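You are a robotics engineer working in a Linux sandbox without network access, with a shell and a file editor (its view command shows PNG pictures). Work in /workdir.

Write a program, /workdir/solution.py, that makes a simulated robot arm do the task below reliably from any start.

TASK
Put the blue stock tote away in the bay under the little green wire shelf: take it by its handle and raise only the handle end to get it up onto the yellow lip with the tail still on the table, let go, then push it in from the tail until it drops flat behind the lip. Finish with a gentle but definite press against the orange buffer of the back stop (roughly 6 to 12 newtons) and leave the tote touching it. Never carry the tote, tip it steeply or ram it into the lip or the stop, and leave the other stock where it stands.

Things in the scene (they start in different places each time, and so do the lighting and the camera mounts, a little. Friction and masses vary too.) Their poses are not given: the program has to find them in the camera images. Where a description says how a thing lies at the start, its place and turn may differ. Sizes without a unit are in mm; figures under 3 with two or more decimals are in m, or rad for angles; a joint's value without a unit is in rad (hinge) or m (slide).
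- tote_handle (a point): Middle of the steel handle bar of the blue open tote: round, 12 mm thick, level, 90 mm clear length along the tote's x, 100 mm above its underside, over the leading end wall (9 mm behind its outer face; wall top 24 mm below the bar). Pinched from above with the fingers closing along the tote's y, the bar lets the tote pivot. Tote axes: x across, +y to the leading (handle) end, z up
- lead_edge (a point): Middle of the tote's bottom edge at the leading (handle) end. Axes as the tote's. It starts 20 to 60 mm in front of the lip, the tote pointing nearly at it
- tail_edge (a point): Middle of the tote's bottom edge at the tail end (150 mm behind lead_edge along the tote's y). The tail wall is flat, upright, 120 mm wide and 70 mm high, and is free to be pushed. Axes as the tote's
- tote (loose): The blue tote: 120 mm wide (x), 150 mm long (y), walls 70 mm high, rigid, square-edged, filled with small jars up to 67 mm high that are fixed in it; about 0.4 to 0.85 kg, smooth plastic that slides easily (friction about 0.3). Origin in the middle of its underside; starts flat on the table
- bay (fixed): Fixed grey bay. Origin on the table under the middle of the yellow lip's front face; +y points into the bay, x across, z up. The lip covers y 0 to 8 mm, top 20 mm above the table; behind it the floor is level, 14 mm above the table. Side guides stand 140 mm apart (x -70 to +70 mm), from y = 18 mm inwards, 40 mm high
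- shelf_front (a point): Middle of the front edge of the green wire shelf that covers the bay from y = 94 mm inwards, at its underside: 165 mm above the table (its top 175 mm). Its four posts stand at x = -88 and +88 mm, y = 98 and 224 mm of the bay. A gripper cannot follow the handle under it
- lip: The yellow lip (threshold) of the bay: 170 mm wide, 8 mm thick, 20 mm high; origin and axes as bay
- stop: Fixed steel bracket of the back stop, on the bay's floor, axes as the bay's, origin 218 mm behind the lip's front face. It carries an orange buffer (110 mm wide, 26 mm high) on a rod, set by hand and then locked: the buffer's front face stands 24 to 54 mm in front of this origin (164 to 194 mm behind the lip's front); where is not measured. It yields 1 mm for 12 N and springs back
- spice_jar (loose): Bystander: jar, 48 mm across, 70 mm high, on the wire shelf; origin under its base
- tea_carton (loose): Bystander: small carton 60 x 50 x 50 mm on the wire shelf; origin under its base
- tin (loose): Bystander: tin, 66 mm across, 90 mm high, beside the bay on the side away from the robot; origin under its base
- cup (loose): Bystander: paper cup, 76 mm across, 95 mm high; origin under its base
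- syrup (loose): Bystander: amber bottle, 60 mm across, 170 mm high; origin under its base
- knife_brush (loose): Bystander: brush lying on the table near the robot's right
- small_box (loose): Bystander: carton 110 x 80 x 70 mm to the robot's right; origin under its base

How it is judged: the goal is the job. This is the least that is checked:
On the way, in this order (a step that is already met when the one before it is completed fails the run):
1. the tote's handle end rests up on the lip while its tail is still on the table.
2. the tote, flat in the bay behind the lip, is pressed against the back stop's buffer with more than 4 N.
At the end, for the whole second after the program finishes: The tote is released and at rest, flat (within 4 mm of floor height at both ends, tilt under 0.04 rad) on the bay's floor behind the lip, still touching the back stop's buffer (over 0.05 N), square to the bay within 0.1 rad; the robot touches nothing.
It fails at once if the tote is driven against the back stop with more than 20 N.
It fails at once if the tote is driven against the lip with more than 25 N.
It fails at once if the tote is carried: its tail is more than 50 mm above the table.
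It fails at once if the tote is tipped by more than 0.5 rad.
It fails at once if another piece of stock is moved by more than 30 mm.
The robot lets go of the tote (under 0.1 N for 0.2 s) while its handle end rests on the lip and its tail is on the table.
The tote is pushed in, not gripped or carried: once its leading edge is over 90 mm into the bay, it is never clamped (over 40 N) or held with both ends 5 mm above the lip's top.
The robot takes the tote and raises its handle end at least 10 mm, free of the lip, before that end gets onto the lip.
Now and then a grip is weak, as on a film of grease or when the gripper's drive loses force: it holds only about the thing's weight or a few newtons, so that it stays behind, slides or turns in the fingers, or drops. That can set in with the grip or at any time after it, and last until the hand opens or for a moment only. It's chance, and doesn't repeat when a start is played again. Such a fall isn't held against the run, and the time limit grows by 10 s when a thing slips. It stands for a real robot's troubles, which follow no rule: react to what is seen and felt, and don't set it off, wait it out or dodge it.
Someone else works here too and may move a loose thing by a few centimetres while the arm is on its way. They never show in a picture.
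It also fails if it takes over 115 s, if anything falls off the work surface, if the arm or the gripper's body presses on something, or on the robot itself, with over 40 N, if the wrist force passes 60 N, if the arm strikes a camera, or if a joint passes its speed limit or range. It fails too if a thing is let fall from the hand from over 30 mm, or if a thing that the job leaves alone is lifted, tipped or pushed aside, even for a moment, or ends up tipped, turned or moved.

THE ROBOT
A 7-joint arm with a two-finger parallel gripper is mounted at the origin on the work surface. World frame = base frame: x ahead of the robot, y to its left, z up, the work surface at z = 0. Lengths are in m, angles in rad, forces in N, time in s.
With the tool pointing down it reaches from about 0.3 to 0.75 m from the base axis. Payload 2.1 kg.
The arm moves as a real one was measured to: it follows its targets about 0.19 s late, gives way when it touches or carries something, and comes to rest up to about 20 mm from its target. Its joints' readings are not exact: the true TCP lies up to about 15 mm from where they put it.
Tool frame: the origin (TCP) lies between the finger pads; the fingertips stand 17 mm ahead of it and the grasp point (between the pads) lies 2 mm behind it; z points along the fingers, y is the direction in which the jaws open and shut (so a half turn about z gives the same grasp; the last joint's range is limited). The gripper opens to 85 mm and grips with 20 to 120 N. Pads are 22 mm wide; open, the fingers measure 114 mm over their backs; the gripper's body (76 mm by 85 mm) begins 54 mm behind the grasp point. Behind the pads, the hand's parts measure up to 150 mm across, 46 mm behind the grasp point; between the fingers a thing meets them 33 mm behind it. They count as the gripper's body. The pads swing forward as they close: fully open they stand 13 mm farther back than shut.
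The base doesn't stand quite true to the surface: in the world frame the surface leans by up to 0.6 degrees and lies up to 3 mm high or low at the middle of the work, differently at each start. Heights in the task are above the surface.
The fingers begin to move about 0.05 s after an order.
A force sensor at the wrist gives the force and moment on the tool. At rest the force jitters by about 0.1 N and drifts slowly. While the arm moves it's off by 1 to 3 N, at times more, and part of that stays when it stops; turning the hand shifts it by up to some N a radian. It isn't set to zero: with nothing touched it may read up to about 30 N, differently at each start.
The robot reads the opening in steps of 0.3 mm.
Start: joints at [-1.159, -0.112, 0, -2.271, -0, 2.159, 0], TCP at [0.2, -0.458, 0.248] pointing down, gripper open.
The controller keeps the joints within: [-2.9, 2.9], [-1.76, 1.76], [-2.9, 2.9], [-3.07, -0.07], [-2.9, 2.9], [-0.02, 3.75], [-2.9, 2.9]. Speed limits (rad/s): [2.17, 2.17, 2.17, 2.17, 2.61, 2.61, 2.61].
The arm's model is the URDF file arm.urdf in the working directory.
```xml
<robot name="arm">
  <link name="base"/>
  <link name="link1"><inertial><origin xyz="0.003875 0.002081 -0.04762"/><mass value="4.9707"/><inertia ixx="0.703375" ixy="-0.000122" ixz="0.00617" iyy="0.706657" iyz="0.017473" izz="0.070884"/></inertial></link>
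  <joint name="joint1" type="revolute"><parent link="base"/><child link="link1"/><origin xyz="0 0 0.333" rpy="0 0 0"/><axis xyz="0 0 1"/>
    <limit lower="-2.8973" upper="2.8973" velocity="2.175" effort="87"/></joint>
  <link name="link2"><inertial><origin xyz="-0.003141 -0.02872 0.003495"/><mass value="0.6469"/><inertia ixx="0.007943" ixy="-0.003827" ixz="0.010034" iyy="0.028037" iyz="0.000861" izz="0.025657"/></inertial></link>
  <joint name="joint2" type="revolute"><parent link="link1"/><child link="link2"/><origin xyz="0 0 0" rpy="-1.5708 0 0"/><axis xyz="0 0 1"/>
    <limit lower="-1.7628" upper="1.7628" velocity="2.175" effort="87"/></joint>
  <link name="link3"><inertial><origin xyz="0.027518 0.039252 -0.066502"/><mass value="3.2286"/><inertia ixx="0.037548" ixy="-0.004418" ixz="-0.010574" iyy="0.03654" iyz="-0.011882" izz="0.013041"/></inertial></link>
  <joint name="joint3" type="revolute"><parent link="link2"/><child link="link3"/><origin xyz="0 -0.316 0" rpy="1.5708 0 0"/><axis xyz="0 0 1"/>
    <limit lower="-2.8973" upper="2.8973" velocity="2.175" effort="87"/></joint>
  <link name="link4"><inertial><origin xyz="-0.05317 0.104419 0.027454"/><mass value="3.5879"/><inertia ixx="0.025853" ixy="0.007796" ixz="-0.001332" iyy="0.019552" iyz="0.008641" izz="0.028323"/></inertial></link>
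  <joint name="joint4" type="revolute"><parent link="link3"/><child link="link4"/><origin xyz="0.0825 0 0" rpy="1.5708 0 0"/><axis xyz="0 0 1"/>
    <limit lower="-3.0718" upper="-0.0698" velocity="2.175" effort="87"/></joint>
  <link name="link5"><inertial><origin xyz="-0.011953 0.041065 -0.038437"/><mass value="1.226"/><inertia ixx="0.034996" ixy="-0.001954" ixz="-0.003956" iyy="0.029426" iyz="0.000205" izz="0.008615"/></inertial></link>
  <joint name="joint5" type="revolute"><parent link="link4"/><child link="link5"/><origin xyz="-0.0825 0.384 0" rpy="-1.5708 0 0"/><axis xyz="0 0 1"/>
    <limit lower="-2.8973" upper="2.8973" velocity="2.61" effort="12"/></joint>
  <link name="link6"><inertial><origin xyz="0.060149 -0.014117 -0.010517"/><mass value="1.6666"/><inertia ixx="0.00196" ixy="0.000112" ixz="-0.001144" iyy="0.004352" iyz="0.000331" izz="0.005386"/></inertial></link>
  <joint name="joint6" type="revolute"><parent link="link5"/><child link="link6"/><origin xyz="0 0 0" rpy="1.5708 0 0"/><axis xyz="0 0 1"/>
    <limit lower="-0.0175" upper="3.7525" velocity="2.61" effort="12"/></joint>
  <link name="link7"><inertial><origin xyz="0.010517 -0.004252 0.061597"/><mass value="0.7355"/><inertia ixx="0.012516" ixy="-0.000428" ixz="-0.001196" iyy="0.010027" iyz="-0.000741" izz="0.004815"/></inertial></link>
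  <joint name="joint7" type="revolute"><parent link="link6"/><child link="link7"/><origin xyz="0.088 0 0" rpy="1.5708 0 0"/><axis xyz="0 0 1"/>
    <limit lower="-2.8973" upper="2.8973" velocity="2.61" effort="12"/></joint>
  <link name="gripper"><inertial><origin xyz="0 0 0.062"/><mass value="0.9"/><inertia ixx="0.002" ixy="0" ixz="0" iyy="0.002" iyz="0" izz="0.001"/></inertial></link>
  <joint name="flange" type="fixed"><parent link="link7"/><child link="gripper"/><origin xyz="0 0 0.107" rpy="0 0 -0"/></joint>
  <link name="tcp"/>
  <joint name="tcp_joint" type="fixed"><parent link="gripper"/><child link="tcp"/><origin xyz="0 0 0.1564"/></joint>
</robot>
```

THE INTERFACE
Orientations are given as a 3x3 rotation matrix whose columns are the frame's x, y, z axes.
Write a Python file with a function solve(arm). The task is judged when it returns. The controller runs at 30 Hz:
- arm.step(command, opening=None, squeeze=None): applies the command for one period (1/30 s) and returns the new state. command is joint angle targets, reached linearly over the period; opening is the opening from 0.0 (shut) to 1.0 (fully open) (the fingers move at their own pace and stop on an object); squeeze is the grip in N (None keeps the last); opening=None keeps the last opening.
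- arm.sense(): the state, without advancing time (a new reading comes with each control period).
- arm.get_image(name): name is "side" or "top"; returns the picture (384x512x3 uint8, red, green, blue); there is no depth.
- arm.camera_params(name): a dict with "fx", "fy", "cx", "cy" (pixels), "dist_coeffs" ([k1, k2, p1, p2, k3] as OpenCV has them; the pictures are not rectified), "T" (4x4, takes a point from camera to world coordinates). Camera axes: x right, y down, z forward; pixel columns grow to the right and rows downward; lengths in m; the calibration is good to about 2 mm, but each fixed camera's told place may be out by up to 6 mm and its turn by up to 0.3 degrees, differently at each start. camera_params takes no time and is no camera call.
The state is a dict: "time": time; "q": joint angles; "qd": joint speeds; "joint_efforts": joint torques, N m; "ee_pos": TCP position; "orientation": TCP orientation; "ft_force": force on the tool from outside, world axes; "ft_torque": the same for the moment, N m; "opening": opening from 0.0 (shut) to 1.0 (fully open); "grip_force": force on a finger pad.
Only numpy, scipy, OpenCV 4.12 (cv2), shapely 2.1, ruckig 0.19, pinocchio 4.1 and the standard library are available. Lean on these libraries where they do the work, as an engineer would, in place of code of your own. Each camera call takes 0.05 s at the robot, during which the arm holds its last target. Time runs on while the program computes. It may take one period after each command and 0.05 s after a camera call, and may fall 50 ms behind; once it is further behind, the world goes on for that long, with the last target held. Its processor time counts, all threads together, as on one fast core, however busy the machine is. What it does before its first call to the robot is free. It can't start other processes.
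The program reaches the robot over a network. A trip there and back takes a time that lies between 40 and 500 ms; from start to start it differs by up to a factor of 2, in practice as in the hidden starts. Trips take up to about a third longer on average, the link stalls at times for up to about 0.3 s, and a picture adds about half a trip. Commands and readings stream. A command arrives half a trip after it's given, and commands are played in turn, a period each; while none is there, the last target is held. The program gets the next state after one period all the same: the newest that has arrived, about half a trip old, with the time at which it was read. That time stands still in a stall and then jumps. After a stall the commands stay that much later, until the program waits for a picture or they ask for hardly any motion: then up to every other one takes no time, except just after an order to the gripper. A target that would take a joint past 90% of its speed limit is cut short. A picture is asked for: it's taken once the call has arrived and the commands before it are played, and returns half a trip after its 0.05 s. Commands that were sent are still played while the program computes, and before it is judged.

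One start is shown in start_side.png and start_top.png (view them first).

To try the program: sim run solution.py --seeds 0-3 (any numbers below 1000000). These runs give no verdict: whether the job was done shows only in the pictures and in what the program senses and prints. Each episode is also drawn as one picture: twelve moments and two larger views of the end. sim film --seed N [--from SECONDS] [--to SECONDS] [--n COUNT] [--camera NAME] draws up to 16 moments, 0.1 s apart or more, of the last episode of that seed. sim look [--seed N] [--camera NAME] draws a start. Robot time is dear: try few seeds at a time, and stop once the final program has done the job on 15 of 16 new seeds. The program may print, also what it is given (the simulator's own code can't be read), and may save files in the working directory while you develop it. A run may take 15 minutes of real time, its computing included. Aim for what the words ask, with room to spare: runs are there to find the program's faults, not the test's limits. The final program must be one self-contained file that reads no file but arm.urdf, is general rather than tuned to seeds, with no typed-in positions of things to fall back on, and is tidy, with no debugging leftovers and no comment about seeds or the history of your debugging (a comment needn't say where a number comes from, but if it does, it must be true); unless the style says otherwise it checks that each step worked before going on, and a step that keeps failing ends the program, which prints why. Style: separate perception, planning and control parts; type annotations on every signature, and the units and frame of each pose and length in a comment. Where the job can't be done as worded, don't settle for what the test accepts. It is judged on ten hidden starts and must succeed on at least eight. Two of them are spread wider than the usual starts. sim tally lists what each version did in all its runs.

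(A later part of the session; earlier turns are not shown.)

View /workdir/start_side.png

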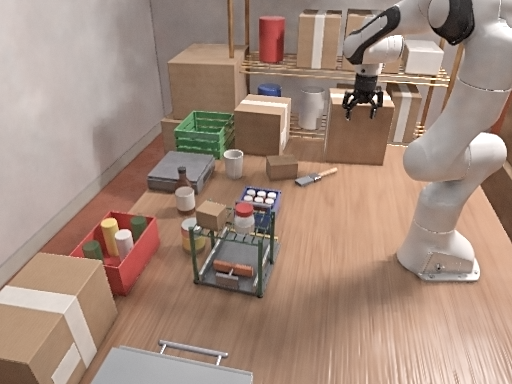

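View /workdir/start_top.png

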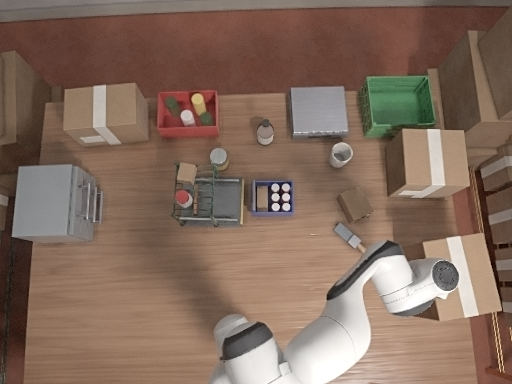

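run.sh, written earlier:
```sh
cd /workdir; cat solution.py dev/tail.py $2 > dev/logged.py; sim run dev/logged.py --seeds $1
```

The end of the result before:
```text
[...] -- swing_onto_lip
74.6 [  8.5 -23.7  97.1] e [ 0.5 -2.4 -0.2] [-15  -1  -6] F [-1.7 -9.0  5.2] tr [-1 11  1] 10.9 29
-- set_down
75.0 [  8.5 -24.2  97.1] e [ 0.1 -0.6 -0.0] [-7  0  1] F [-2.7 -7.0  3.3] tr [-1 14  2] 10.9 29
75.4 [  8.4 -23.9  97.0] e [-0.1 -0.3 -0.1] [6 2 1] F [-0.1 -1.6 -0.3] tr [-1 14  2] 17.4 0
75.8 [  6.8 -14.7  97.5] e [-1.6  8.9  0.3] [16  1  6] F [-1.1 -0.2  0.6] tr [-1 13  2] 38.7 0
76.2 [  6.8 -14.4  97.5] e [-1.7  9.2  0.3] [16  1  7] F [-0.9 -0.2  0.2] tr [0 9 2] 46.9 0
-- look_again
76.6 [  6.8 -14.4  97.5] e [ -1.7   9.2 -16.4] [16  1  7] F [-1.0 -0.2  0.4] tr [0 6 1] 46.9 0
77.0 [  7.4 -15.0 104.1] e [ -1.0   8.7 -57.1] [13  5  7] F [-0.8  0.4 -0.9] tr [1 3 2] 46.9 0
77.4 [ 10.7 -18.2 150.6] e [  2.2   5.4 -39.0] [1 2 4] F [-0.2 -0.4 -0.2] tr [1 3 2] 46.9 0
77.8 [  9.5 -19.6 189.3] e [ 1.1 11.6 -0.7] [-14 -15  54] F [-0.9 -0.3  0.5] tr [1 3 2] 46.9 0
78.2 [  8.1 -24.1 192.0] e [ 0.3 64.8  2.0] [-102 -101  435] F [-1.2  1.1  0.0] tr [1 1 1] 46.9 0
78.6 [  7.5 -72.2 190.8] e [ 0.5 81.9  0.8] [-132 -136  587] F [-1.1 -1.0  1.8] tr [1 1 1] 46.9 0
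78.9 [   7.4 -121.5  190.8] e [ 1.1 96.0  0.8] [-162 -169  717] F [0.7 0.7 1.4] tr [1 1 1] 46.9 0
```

```bash
cd /workdir; cat > dev/ov.py <<'E'
import sys,pickle; sys.path.insert(0,'.')
from solution import *
np.set_printoptions(precision=1,suppress=True)
T=[]
for fn in sys.argv[1:]:
  L=pickle.load(open(fn,'rb')); side=Camera(L['cp']['side']); side.shift=L['shift']
  S=[m for m in L['ims'] if m[1]=='side']; empty=S[0][2].astype(np.float32); i,_,im=[m for m in S if m[0]>0][0]; im=im.astype(np.float32); tool=Pose(L['log'][i]['tool'])
  p=find_hand(im,empty,side,tool); print((p-tool.translation)*1e3, side.project(p)-side.project(tool.translation))
  c=side.project(p).astype(int)-[45,60]; Z=5; row=[]
  for I,draw in((im,0),(im,1),(np.dstack([im[...,0]-im[...,2]]*3)*3,1),(np.dstack([empty[...,0]-empty[...,2]]*3)*3,0)):
    o=cv2.resize(I[c[1]:c[1]+80,c[0]:c[0]+90,::-1],None,fx=Z,fy=Z,interpolation=cv2.INTER_CUBIC).clip(0,255).astype(np.uint8)
    if draw:
      for part in open_hand_parts(): cv2.polylines(o,[cv2.convexHull(((side.project(transform(Pose(tool.rotation,p),part))-c+.5)*Z-.5).round().astype(np.int32))],True,(0,255,0))
    row.append(o)
  T.append(np.hstack(row))
cv2.imwrite("dev/z.png",np.vstack(T))
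E
python3 dev/ov.py dev/r87254.pkl; python3 dev/show.py dev/r87254.pkl 1 9.1 10.4
```

View /workdir/dev/z.png

```text
[  2.9 -13.8  -0. ] [-0.5 -2.6]
9.1 [-152.6 -101.9   27.3] e [4.5 1.4 7.9] [3 1 0] F [ 0.5 -0.1  0.4] tr [0 2 0] 0.0 0
9.2 [-152.7 -102.0   26.9] e [4.4 1.3 7.9] [3 1 0] F [0.5 0.0 0.1] tr [0 2 0] 0.0 0
9.2 [-152.7 -102.1   26.6] e [4.4 1.2 8.0] [2 1 0] F [ 0.6 -0.3  0.2] tr [0 2 0] 0.0 0
9.2 [-152.7 -102.1   26.6] e [4.4 1.2 8.4] [2 1 0] F [ 0.6 -0.3  0.2] tr [0 2 0] 0.0 0
9.2 [-152.8 -102.2   26.2] e [4.3 1.1 8.4] [2 1 0] F [ 0.3 -0.1 -0.1] tr [0 2 0] 0.0 0
9.3 [-153.1 -102.5   25.2] e [4.0 0.9 7.8] [2 0 0] F [ 0.4 -0.1  0.0] tr [0 2 0] 0.0 0
9.3 [-153.1 -102.5   25.0] e [4.0 0.8 8.0] [2 0 0] F [0.5 0.0 0.1] tr [0 2 0] 0.0 0
9.3 [-153.3 -102.6   24.6] e [3.9 0.7 8.0] [2 0 0] F [0.7 0.1 0.1] tr [0 2 0] 0.0 0
9.4 [-153.4 -102.7   24.1] e [3.7 0.6 7.9] [1 0 0] F [ 0.2 -0.0  0.3] tr [-1  2  0] 0.0 0
9.4 [-153.5 -102.8   23.7] e [3.6 0.6 7.9] [1 0 0] F [0.5 0.2 0.5] tr [-1  2  0] 0.0 0
9.4 [-153.6 -102.8   23.4] e [3.5 0.5 8.0] [1 0 0] F [0.4 0.1 0.3] tr [-1  2  0] 0.0 0
9.4 [-153.6 -102.8   23.4] e [3.5 0.5 8.4] [1 0 0] F [0.4 0.1 0.3] tr [-1  2  0] 0.0 0
9.5 [-153.8 -102.9   22.4] e [3.3 0.4 7.8] [1 0 0] F [-4.1  1.6 15.4] tr [-1  2  0] 0.0 8
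9.6 [-153.8 -102.9   22.4] e [3.3 0.4 7.7] [0 0 0] F [-7.3  1.7 20.5] tr [-1  2  0] 0.0 10
9.6 [-153.8 -102.8   22.4] e [3.2 0.5 7.5] [-1 -1  1] F [-4.0 -0.3 11.0] tr [-1  2  0] 0.0 5
9.6 [-153.8 -102.9   22.4] e [2.8 0.4 6.7] [-1 -1  1] F [-4.6  1.2 14.2] tr [-1  2  0] 0.0 7
9.6 [-153.9 -102.8   22.4] e [2.2 0.4 5.3] [-3 -1  1] F [-4.2  0.0 15.2] tr [-1  2  0] 0.0 7
9.7 [-153.9 -102.8   22.4] e [1.6 0.3 3.8] [-4 -1  1] F [-5.7  0.7 18.1] tr [-2  2  0] 0.0 9
9.7 [-153.9 -102.8   22.4] e [0.9 0.3 2.3] [-5 -2  2] F [-6.0  0.7 19.0] tr [-2  2  0] 0.0 9
9.8 [-153.9 -102.7   22.3] e [0.4 0.3 1.0] [-8 -3  2] F [-6.9  1.0 21.2] tr [-2  2  0] 0.0 11
9.8 [-153.9 -102.7   22.3] e [0.1 0.3 0.3] [-9 -3  3] F [-7.2  1.1 21.8] tr [-2  2  0] 0.0 11
9.8 [-153.9 -102.6   22.3] e [-0.1  0.3 -0.0] [-10  -4   3] F [-7.1  1.2 22.3] tr [-2  2  0] 0.0 11
9.8 [-153.9 -102.6   22.4] e [-0.1  0.3 -0.0] [-11  -4   3] F [-6.9  0.9 21.9] tr [-2  2  0] 0.0 11
-- sight_hand
9.9 [-153.8 -102.6   17.0] e [-0.0  0.3  0.0] [-11  -4   3] F [-5.9  1.3 15.1] tr [-2  2  0] -0.0 7
9.9 [-153.9 -102.6   17.0] e [-0.1  0.3 -0.1] [-11  -4   3] F [-4.0  1.4 11.6] tr [-2  2  0] -0.0 6
10.0 [-153.9 -102.6   17.1] e [-0.1  0.3 -0.3] [-10  -4   1] F [-1.5 -0.1  4.5] tr [-2  2  0] -0.0 2
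10.0 [-153.9 -102.6   17.2] e [-0.1  0.3 -0.7] [-8 -3  0] F [-0.4 -0.3  1.4] tr [-2  2  0] -0.0 1
10.0 [-153.9 -102.6   17.2] e [-0.1  0.3 -1.5] [-4 -1 -2] F [ 0.4  0.4 -0.3] tr [-2  2  0] -0.0 0
10.1 [-153.9 -102.5   17.3] e [-0.1  0.4 -2.7] [-1  0 -4] F [ 0.4  0.2 -0.3] tr [-2  2  0] 0.0 0
10.1 [-153.9 -102.3   17.5] e [-0.1  0.6 -4.3] [ 2  1 -5] F [0.7 0.0 0.0] tr [-2  2  0] 0.0 0
10.1 [-153.9 -102.2   17.7] e [-0.1  0.7 -6.3] [ 4  2 -5] F [ 0.7  0.2 -0.5] tr [-2  2  0] 0.0 0
10.1 [-153.9 -102.2   17.7] e [-0.1  0.7 -9.0] [ 4  2 -5] F [ 0.7  0.2 -0.5] tr [-2  2  0] 0.0 0
10.2 [-153.8 -102.1   18.0] e [  0.0   0.8 -12.0] [ 6  2 -4] F [0.2 0.3 0.0] tr [-2  2  0] 0.0 0
10.2 [-153.6 -102.0   18.6] e [  0.3   0.9 -15.1] [ 7  2 -4] F [0.0 0.1 0.2] tr [-2  2  0] 0.0 0
10.3 [-153.4 -102.0   18.9] e [  0.4   1.0 -18.9] [ 7  2 -4] F [ 0.2 -0.1 -0.1] tr [-2  2  0] 0.0 0
10.3 [-153.4 -101.9   19.2] e [  0.4   1.1 -23.2] [ 8  2 -4] F [ 0.8 -0.1  0.2] tr [-2  2  0] 0.0 0
10.3 [-153.4 -101.9   19.2] e [  0.4   1.1 -27.9] [ 8  2 -4] F [ 0.9 -0.1  0.0] tr [-2  2  0] 0.0 0
10.3 [-153.6 -101.8   19.4] e [  0.2   1.2 -32.6] [ 9  2 -5] F [ 0.8 -0.1 -0.2] tr [-2  2  0] 0.0 0
10.4 [-154.3 -101.6   19.8] e [ -0.5   1.4 -37.2] [12  3 -7] F [ 0.5  0.3 -0.4] tr [-2  2  0] 0.0 0
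```

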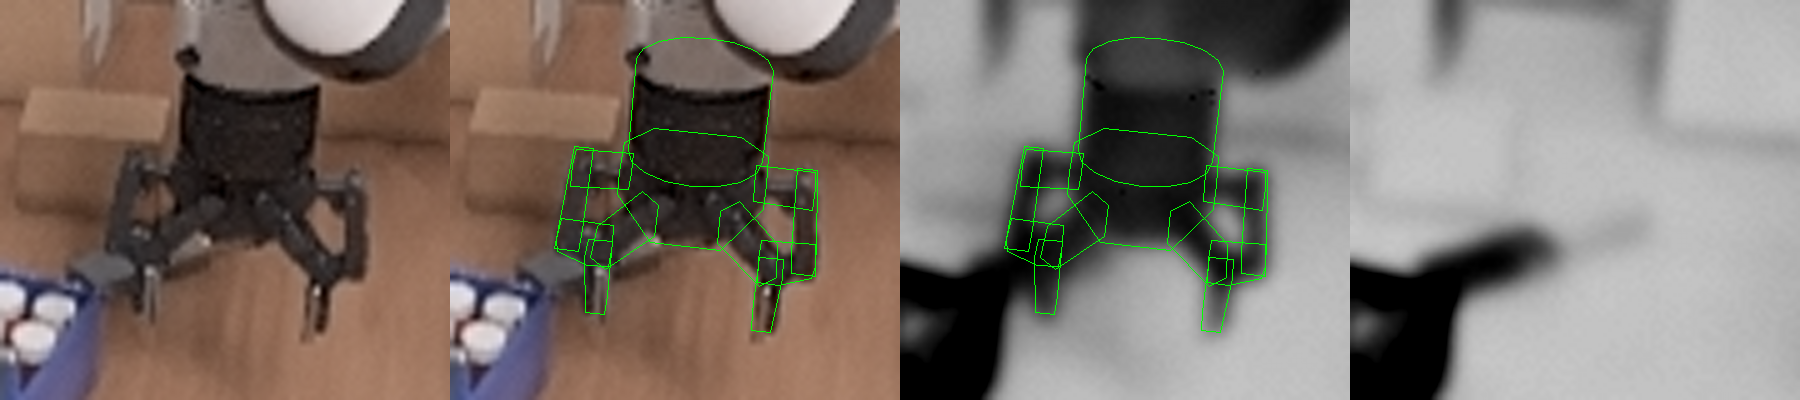

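```bash
cd /workdir; python3 - <<'E'
import re
s=open('solution.py').read()
def cut(a,b,new=""):
    global s
    i=s.index(a); j=s.index(b,i); s=s[:i]+new+s[j:]
def rep(a,b):
    global s
    assert a in s,a
    s=s.replace(a,b)
cut("def clutter(","# ------",'''def hand_position_error(top_image: Array, top: Camera, side_image: Array, side_empty: Array, side: Camera,
                        tool: Pose) -> Array:
    """How far (m, scene frame) the open, downward hand is from tool (scene frame), by both cameras."""
    cap = transform(tool, WRIST_CAP)
    seen_cap, score = find_pattern(whiteness(top_image), top, cap_pattern(), cap, 0.04, np.zeros(1))
    if score < 0.5:
        raise StepFailed("the wrist is not to be seen in the top picture")
    cap_pixel, tool_pixel = top.project(seen_cap.translation), find_hand(side_image, side_empty, side, tool)

    def misfit(error: Array) -> Array:
        """In px; the cap counts less, being far from the fingers."""
        return np.r_[0.3 * (top.project(cap + error) - cap_pixel),
                     side.project(tool.translation + error) - tool_pixel]

    error = least_squares(misfit, np.zeros(3)).x
    if np.linalg.norm(error) > 0.04:
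        raise StepFailed("the hand is seen too far from where the joints put it")
    return error


''')
rep('"""TCP position (m, scene frame) of the open hand near tool (scene frame), at tool\'s height.','"""Pixel of the TCP of the open hand, which is near tool (scene frame).')
rep("    pixel = camera.project(tool.translation)\n","")
rep("return camera.back_project(pixel + shift, tool.translation[2])[0]","return camera.project(tool.translation) + shift")
rep('''def sample(''','''def cap_pattern() -> Pattern:
    """The dark round cap on top of the white wrist, about its middle."""
    points = plane_grid(WRIST_CAP_RADIUS + 0.004, WRIST_CAP_RADIUS + 0.004)
    beyond = np.linalg.norm(points, axis=-1) - WRIST_CAP_RADIUS
    return Pattern(points, np.tanh(beyond / 0.002) * np.exp(-(beyond / 0.007) ** 2))


def sample(''')
rep("SHUT_TIP_Z = 0.017\n","WRIST_CAP, WRIST_CAP_RADIUS = np.array([0.0, 0.0, -0.340]), 0.033\n")
rep("LID_RADIUS = 0.0145","LID_RADIUS, LID_THICKNESS = 0.0145, 0.007\nBAR_THICKNESS = 0.012")
rep("lids_pattern().points + LIDS_MIDDLE))","lids_pattern().points + LIDS_MIDDLE - UP * LID_THICKNESS / 2))")
cut("def touch_spots","def grasp_pose")
rep('''def tote_course(''','''def showing_pose(tote: Pose) -> Pose:
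    """Tool pose above the handle with the jaws across the tote, broadside to the side camera."""
    return above(tote * hand_down(HANDLE, -np.pi / 2))


def tote_course(''')
cut("        spot, empty = self.persist","        self.persist(self.put_on_lip)","        side_empty = self.persist(self.survey)\n        self.sight_hand(side_empty)\n")
rep('''tuple[Array, Array]:
        """Find the tote and the bay. Returns a bare spot of table (m, scene frame) and the side picture."""''','''Array:
        """Find the tote and the bay, and line the side camera up on the tote. Returns its picture."""''')
cut("        wood = table_colour(top_image","    def look_again",'''        return side_image

    def sight_hand(self, side_empty: Array) -> None:
        """Show the hand to the cameras to learn where it really is. side_empty: side picture without it."""
        control = self.control
        control.move([showing_pose(self.tote)], TRAVEL_SPEED)

        def position_error() -> Array:
            control.hold(0.6)
            top_image, side_image = self.picture("top"), self.picture("side")
            control.hold(PERIOD)
            return hand_position_error(top_image, self.top, side_image, side_empty, self.side, control.tool)

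        control.correct_position(self.persist(position_error))

''')
rep('''        if self.stale_periods > 2 or moving_fast:
''','''        if moving_fast:
            self.trim = 0.93 * self.trim  # what was learnt at one place does not hold at the next
        if moving_fast or self.stale_periods > 2:
''')
rep('''        control.set_jaws(0.0, 1.0, SQUEEZE)
''','''        self.centre_on_bar()
        control.set_jaws(0.0, 0.4, SQUEEZE)
''')
rep('''    def swing_onto_lip(''','''    def centre_on_bar(self) -> None:
        """Close slowly until one pad feels the bar, then bring the middle of the jaws over it."""
        control, forward = self.control, self.tote.rotation[:, 1]
        control.hold(0.3)
        free, gap = control.force(6), control.jaw_gap
        while abs(load := forward @ (control.force(2) - free)) < 0.7:
            if gap < BAR_THICKNESS:
                return
            gap -= 0.025 * PERIOD if control.stale_periods < 3 else 0.0
            control.step(control.target, opening=gap / JAW_SPAN, squeeze=SQUEEZE)
        towards_bar, touch_gap = np.sign(load) * forward, control.jaw_gap
        felt = transform(control.tool, GRASP_POINT) + towards_bar * (touch_gap - BAR_THICKNESS) / 2
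        control.correct_position(forward * (forward @ (transform(self.tote, HANDLE) - felt)))
        self.tote = shifted(self.tote, -towards_bar * (touch_gap - gap) / 2)
        control.move([grasp_pose(self.tote)], 0.03)
        control.hold(0.2)

    def swing_onto_lip(''')
open('solution.py','w').write(s)
t=open('dev/tail.py').read().replace("feel_table ","centre_on_bar ").replace("'look_again')","'look_again','centre_on_bar')").replace("trim=self.trim,","trim=self.trim,qr=self.joints,")
open('dev/tail.py','w').write(t)
E
cat > dev/cal.py <<'E'
def _run(self):
    c=self.control; e=self.survey(); self.sight_hand(e)
    g=grasp_pose(self.tote); c.step(c.target,opening=0.)
    s=self.tote*hand_down(HANDLE+UP*.035,-np.pi/2); c.move([s],.05); c.settle(); f=c.force(6)
    c.move([shifted(s,-.03*UP)],.005,lambda:c.force()[2]-f[2]>2,UP); print("z true - thought",123-c.target.translation[2]*1e3)
    c.move([above(c.target)],.1); self.take_handle(); c.set_jaws(.55,.5); print("bar",self.bay.actInv(c.tool.translation)*1e3); self.look_again()
Job.run=_run
E
python3 - <<'E'
import pickle
from solution import *
import solution
log,ims,cp=pickle.load(open("dev/p1.pkl","rb")); top=Camera(cp['top'])
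for m in (ims[0],ims[3]):
  tool=Pose(m['s']['orientation'],m['s']['ee_pos'])
  for z in(-.32,-.34):
   for r in (.029,.031,.033,.035):
    solution.WRIST_CAP_RADIUS=r; c=transform(tool,UP*z); p,sc=find_pattern(whiteness(m['top'].astype(np.float32)),top,cap_pattern(),c,.04,np.zeros(1)); print(z,r,((p.translation-c)*1e3).round(1),round(sc,2))
E
```

```text
-0.32 0.029 [-1.9 -6.3  0. ] 0.54
-0.32 0.031 [ 2.4 -5.2  0. ] 0.62
-0.32 0.033 [ 2.7 -5.8  0. ] 0.62
-0.32 0.035 [ 3.1 -8.5  0. ] 0.49
-0.34 0.029 [-0.9  3.   0. ] 0.59
-0.34 0.031 [2.3 3.7 0. ] 0.66
-0.34 0.033 [2.7 2.7 0. ] 0.58
-0.34 0.035 [ 3.  -0.6  0. ] 0.46
-0.32 0.029 [ 7.6 -6.1  0. ] 0.51
-0.32 0.031 [ 8.3 -1.6  0. ] 0.59
-0.32 0.033 [ 8.8 -1.6  0. ] 0.59
-0.32 0.035 [11.4 -2.   0. ] 0.48
-0.34 0.029 [ 1.3 -4.2  0. ] 0.54
-0.34 0.031 [ 1.8 -1.1  0. ] 0.61
-0.34 0.033 [ 2.6 -1.2  0. ] 0.56
-0.34 0.035 [ 6.1 -1.7  0. ] 0.45
```

```bash
cd /workdir; sed -i 's/-0.340\]), 0.033/-0.340]), 0.032/; s/if score < 0.5:/if score < 0.35:/' solution.py; rm dev/r*.pkl; bash dev/run.sh 0-5 dev/cal.py | grep -v drawn
cat > dev/ov.py <<'E'
import sys,pickle; sys.path.insert(0,'.')
from solution import *
np.set_printoptions(precision=1,suppress=True)
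T=[]
for fn in sys.argv[1:]:
  L=pickle.load(open(fn,'rb')); side=Camera(L['cp']['side']); side.shift=L['shift']; top=Camera(L['cp']['top'])
  S=[m for m in L['ims'] if m[1]=='side']; empty=S[0][2].astype(np.float32); i,_,im=[m for m in S if m[0]>0][0]; im=im.astype(np.float32); tool=Pose(L['log'][i]['tool'])
  ti=[m for m in L['ims'] if m[1]=='top' and m[0]==i][0][2].astype(np.float32)
  u=find_hand(im,empty,side,tool); d=u-side.project(tool.translation)
  c=u.astype(int)-[40,60]; Z=4
  o=cv2.resize(im[c[1]:c[1]+80,c[0]:c[0]+80,::-1],None,fx=Z,fy=Z,interpolation=cv2.INTER_CUBIC).clip(0,255).astype(np.uint8); o0=o.copy()
  for part in open_hand_parts(): cv2.polylines(o,[cv2.convexHull(((side.project(transform(tool,part))+d-c+.5)*Z-.5).round().astype(np.int32))],True,(0,255,0))
  cap=transform(tool,WRIST_CAP); p,sc=find_pattern(whiteness(ti),top,cap_pattern(),cap,.04,np.zeros(1)); print(fn,d,(p.translation-cap)*1e3,sc)
  r=cv2.remap(ti,top.project(p.translation+plane_grid(.32,.32)[:320,:320]/5).astype(np.float32),None,cv2.INTER_CUBIC)[...,::-1].clip(0,255).astype(np.uint8).copy(); cv2.circle(r,(160,160),int(WRIST_CAP_RADIUS/.0004),(0,255,0))
  T.append(np.vstack([o0,o,r]))
cv2.imwrite("dev/z.png",np.hstack(T))
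E
python3 dev/ov.py $(ls -tr dev/r*.pkl)
```

View /workdir/dev/z.png

```text
seed 0: stopped at 5.33 s: the program stopped with an error, or used up its computing time (5.33 s, 0.45 s of it while the program computed)
  peaks (forces smoothed over 0.04 s; joint_speed as a share of its limit): {'wrist_N': 1.31, 'joint_speed': 0.36}
  printed:
    Traceback (most recent call last):
      File "/workdir/dev/logged.py", line 886, in solve
        try: _solve(arm)
             ~~~~~~^^^^^
      File "/workdir/dev/logged.py", line 858, in solve
        Job(arm).run()
        ~~~~~~~~~~~~^^
      File "/workdir/dev/logged.py", line 891, in _run
        c=self.control; e=self.survey(); self.sight_hand(e)
                                         ~~~~~~~~~~~~~~~^^^
      File "/workdir/dev/logged.py", line 871, in g
        try: return f(self,*a)
                    ~^^^^^^^^^
      File "/workdir/dev/logged.py", line 687, in sight_hand
        control.correct_position(self.persist(position_error))
                                 ~~~~~~~~~~~~^^^^^^^^^^^^^^^^
      File "/workdir/dev/logged.py", line 659, in persist
        return step()
      File "/workdir/dev/logged.py", line 685, in position_error
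        return hand_position_error(top_image, self.top, side_image, side_empty, self.side, control.tool)
      File "/workdir/dev/logged.py", line 375, in hand_position_error
        error = least_squares(misfit, np.zeros(3)).x
                ^^^^^^^^^^^^^
    NameError: name 'least_squares' is not defined
    0.0 survey: lead [  3.7 -24.1   0. ] yaw 0.057 off [0. 0. 0.] bay [518.6  22.3] -0.25
    5.2 sight_hand: lead [  3.7 -24.1   0. ] yaw 0.057 off [0. 0. 0.] bay [518.6  22.3] -0.25
    dev/r87254.pkl
seed 1: stopped at 5.43 s: the program stopped with an error, or used up its computing time (5.43 s, 0.4 s of it while the program computed)
  peaks (forces smoothed over 0.04 s; joint_speed as a share of its limit): {'wrist_N': 1.34, 'joint_speed': 0.28}
  printed:
    Traceback (most recent call last):
      File "/workdir/dev/logged.py", line 886, in solve
        try: _solve(arm)
             ~~~~~~^^^^^
      File "/workdir/dev/logged.py", line 858, in solve
        Job(arm).run()
        ~~~~~~~~~~~~^^
      File "/workdir/dev/logged.py", line 891, in _run
        c=self.control; e=self.survey(); self.sight_hand(e)
                                         ~~~~~~~~~~~~~~~^^^
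      File "/workdir/dev/logged.py", line 871, in g
        try: return f(self,*a)
                    ~^^^^^^^^^
      File "/workdir/dev/logged.py", line 687, in sight_hand
        control.correct_position(self.persist(position_error))
                                 ~~~~~~~~~~~~^^^^^^^^^^^^^^^^
      File "/workdir/dev/logged.py", line 659, in persist
        return step()
      File "/workdir/dev/logged.py", line 685, in position_error
        return hand_position_error(top_image, self.top, side_image, side_empty, self.side, control.tool)
      File "/workdir/dev/logged.py", line 375, in hand_position_error
        error = least_squares(misfit, np.zeros(3)).x
                ^^^^^^^^^^^^^
    NameError: name 'least_squares' is not defined
    0.0 survey: lead [ -5.8 -42.    0. ] yaw -0.017 off [0. 0. 0.] bay [527.1  20.8] 0.22
    5.3 sight_hand: lead [ -5.8 -42.    0. ] yaw -0.017 off [0. 0. 0.] bay [527.1  20.8] 0.22
    dev/r928.pkl
seed 2: stopped at 6.40 s: the program stopped with an error, or used up its computing time (6.4 s, 0.44 s of it while the program computed)
  peaks (forces smoothed over 0.04 s; joint_speed as a share of its limit): {'wrist_N': 1.31, 'joint_speed': 0.39}
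  printed:
    Traceback (most recent call last):
      File "/workdir/dev/logged.py", line 886, in solve
        try: _solve(arm)
             ~~~~~~^^^^^
      File "/workdir/dev/logged.py", line 858, in solve
        Job(arm).run()
        ~~~~~~~~~~~~^^
      File "/workdir/dev/logged.py", line 891, in _run
        c=self.control; e=self.survey(); self.sight_hand(e)
                                         ~~~~~~~~~~~~~~~^^^
      File "/workdir/dev/logged.py", line 871, in g
        try: return f(self,*a)
                    ~^^^^^^^^^
      File "/workdir/dev/logged.py", line 687, in sight_hand
        control.correct_position(self.persist(position_error))
                                 ~~~~~~~~~~~~^^^^^^^^^^^^^^^^
      File "/workdir/dev/logged.py", line 659, in persist
        return step()
      File "/workdir/dev/logged.py", line 685, in position_error
        return hand_position_error(top_image, self.top, side_image, side_empty, self.side, control.tool)
      File "/workdir/dev/logged.py", line 375, in hand_position_error
        error = least_squares(misfit, np.zeros(3)).x
                ^^^^^^^^^^^^^
    NameError: name 'least_squares' is not defined
    0.0 survey: lead [  9.2 -32.3   0. ] yaw -0.108 off [0. 0. 0.] bay [553.3 138.4] -0.21
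    6.2 sight_hand: lead [  9.2 -32.3   0. ] yaw -0.108 off [0. 0. 0.] bay [553.3 138.4] -0.21
    dev/r96855.pkl
seed 3: stopped at 5.28 s: the program stopped with an error, or used up its computing time (5.28 s, 0.44 s of it while the program computed)
  peaks (forces smoothed over 0.04 s; joint_speed as a share of its limit): {'wrist_N': 1.19, 'joint_speed': 0.31}
  printed:
    Traceback (most recent call last):
      File "/workdir/dev/logged.py", line 886, in solve
        try: _solve(arm)
             ~~~~~~^^^^^
      File "/workdir/dev/logged.py", line 858, in solve
        Job(arm).run()
        ~~~~~~~~~~~~^^
      File "/workdir/dev/logged.py", line 891, in _run
        c=self.control; e=self.survey(); self.sight_hand(e)
                                         ~~~~~~~~~~~~~~~^^^
      File "/workdir/dev/logged.py", line 871, in g
        try: return f(self,*a)
                    ~^^^^^^^^^
      File "/workdir/dev/logged.py", line 687, in sight_hand
        control.correct_position(self.persist(position_error))
                                 ~~~~~~~~~~~~^^^^^^^^^^^^^^^^
      File "/workdir/dev/logged.py", line 659, in persist
        return step()
      File "/workdir/dev/logged.py", line 685, in position_error
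        return hand_position_error(top_image, self.top, side_image, side_empty, self.side, control.tool)
      File "/workdir/dev/logged.py", line 375, in hand_position_error
        error = least_squares(misfit, np.zeros(3)).x
                ^^^^^^^^^^^^^
    NameError: name 'least_squares' is not defined
    0.0 survey: lead [ -8.4 -41.   -0. ] yaw -0.077 off [0. 0. 0.] bay [562.4 -29.6] 0.04
    5.1 sight_hand: lead [ -8.4 -41.   -0. ] yaw -0.077 off [0. 0. 0.] bay [562.4 -29.6] 0.04
    dev/r8312.pkl
seed 4: stopped at 6.02 s: the program stopped with an error, or used up its computing time (6.02 s, 0.44 s of it while the program computed)
  peaks (forces smoothed over 0.04 s; joint_speed as a share of its limit): {'wrist_N': 1.91, 'joint_speed': 0.37}
  printed:
    Traceback (most recent call last):
      File "/workdir/dev/logged.py", line 886, in solve
        try: _solve(arm)
             ~~~~~~^^^^^
      File "/workdir/dev/logged.py", line 858, in solve
        Job(arm).run()
        ~~~~~~~~~~~~^^
      File "/workdir/dev/logged.py", line 891, in _run
        c=self.control; e=self.survey(); self.sight_hand(e)
                                         ~~~~~~~~~~~~~~~^^^
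      File "/workdir/dev/logged.py", line 871, in g
        try: return f(self,*a)
                    ~^^^^^^^^^
      File "/workdir/dev/logged.py", line 687, in sight_hand
        control.correct_position(self.persist(position_error))
                                 ~~~~~~~~~~~~^^^^^^^^^^^^^^^^
      File "/workdir/dev/logged.py", line 659, in persist
        return step()
      File "/workdir/dev/logged.py", line 685, in position_error
        return hand_position_error(top_image, self.top, side_image, side_empty, self.side, control.tool)
      File "/workdir/dev/logged.py", line 375, in hand_position_error
        error = least_squares(misfit, np.zeros(3)).x
                ^^^^^^^^^^^^^
    NameError: name 'least_squares' is not defined
    0.0 survey: lead [  9.1 -43.    0. ] yaw -0.081 off [0. 0. 0.] bay [537.  -10.9] -0.21
    5.8 sight_hand: lead [  9.1 -43.    0. ] yaw -0.081 off [0. 0. 0.] bay [537.  -10.9] -0.21
    dev/r58271.pkl
seed 5: stopped at 6.62 s: the program stopped with an error, or used up its computing time (6.62 s, 0.42 s of it while the program computed)
  peaks (forces smoothed over 0.04 s; joint_speed as a share of its limit): {'wrist_N': 1.2, 'joint_speed': 0.39}
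  printed:
    Traceback (most recent call last):
      File "/workdir/dev/logged.py", line 886, in solve
        try: _solve(arm)
             ~~~~~~^^^^^
      File "/workdir/dev/logged.py", line 858, in solve
        Job(arm).run()
        ~~~~~~~~~~~~^^
      File "/workdir/dev/logged.py", line 891, in _run
        c=self.control; e=self.survey(); self.sight_hand(e)
                                         ~~~~~~~~~~~~~~~^^^
      File "/workdir/dev/logged.py", line 871, in g
        try: return f(self,*a)
                    ~^^^^^^^^^
      File "/workdir/dev/logged.py", line 687, in sight_hand
        control.correct_position(self.persist(position_error))
                                 ~~~~~~~~~~~~^^^^^^^^^^^^^^^^
      File "/workdir/dev/logged.py", line 659, in persist
        return step()
      File "/workdir/dev/logged.py", line 685, in position_error
        return hand_position_error(top_image, self.top, side_image, side_empty, self.side, control.tool)
      File "/workdir/dev/logged.py", line 375, in hand_position_error
        error = least_squares(misfit, np.zeros(3)).x
                ^^^^^^^^^^^^^
    NameError: name 'least_squares' is not defined
    0.0 survey: lead [ 10.7 -42.3   0. ] yaw -0.063 off [0. 0. 0.] bay [496.4 151.6] -0.18
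    6.3 sight_hand: lead [ 10.7 -42.3   0. ] yaw -0.063 off [0. 0. 0.] bay [496.4 151.6] -0.18
    dev/r53965.pkl
6 run
dev/r928.pkl [1.5 1.5] [-7.4  6.   0. ] 0.6207863688468933
dev/r87254.pkl [-1.4  0.4] [ 2.3 -1.8  0. ] 0.5968918800354004
dev/r96855.pkl [-1.5 -0.5] [ 3.2 -1.6  0. ] 0.42572811245918274
dev/r8312.pkl [ 0.5 -0.6] [-1.8 -4.6  0. ] 0.6604682803153992
dev/r58271.pkl [2.4 0.5] [-7.9 -3.   0. ] 0.6038433313369751
dev/r53965.pkl [ 1.5 -0.5] [-2.8 -4.   0. ] 0.6258307695388794
```

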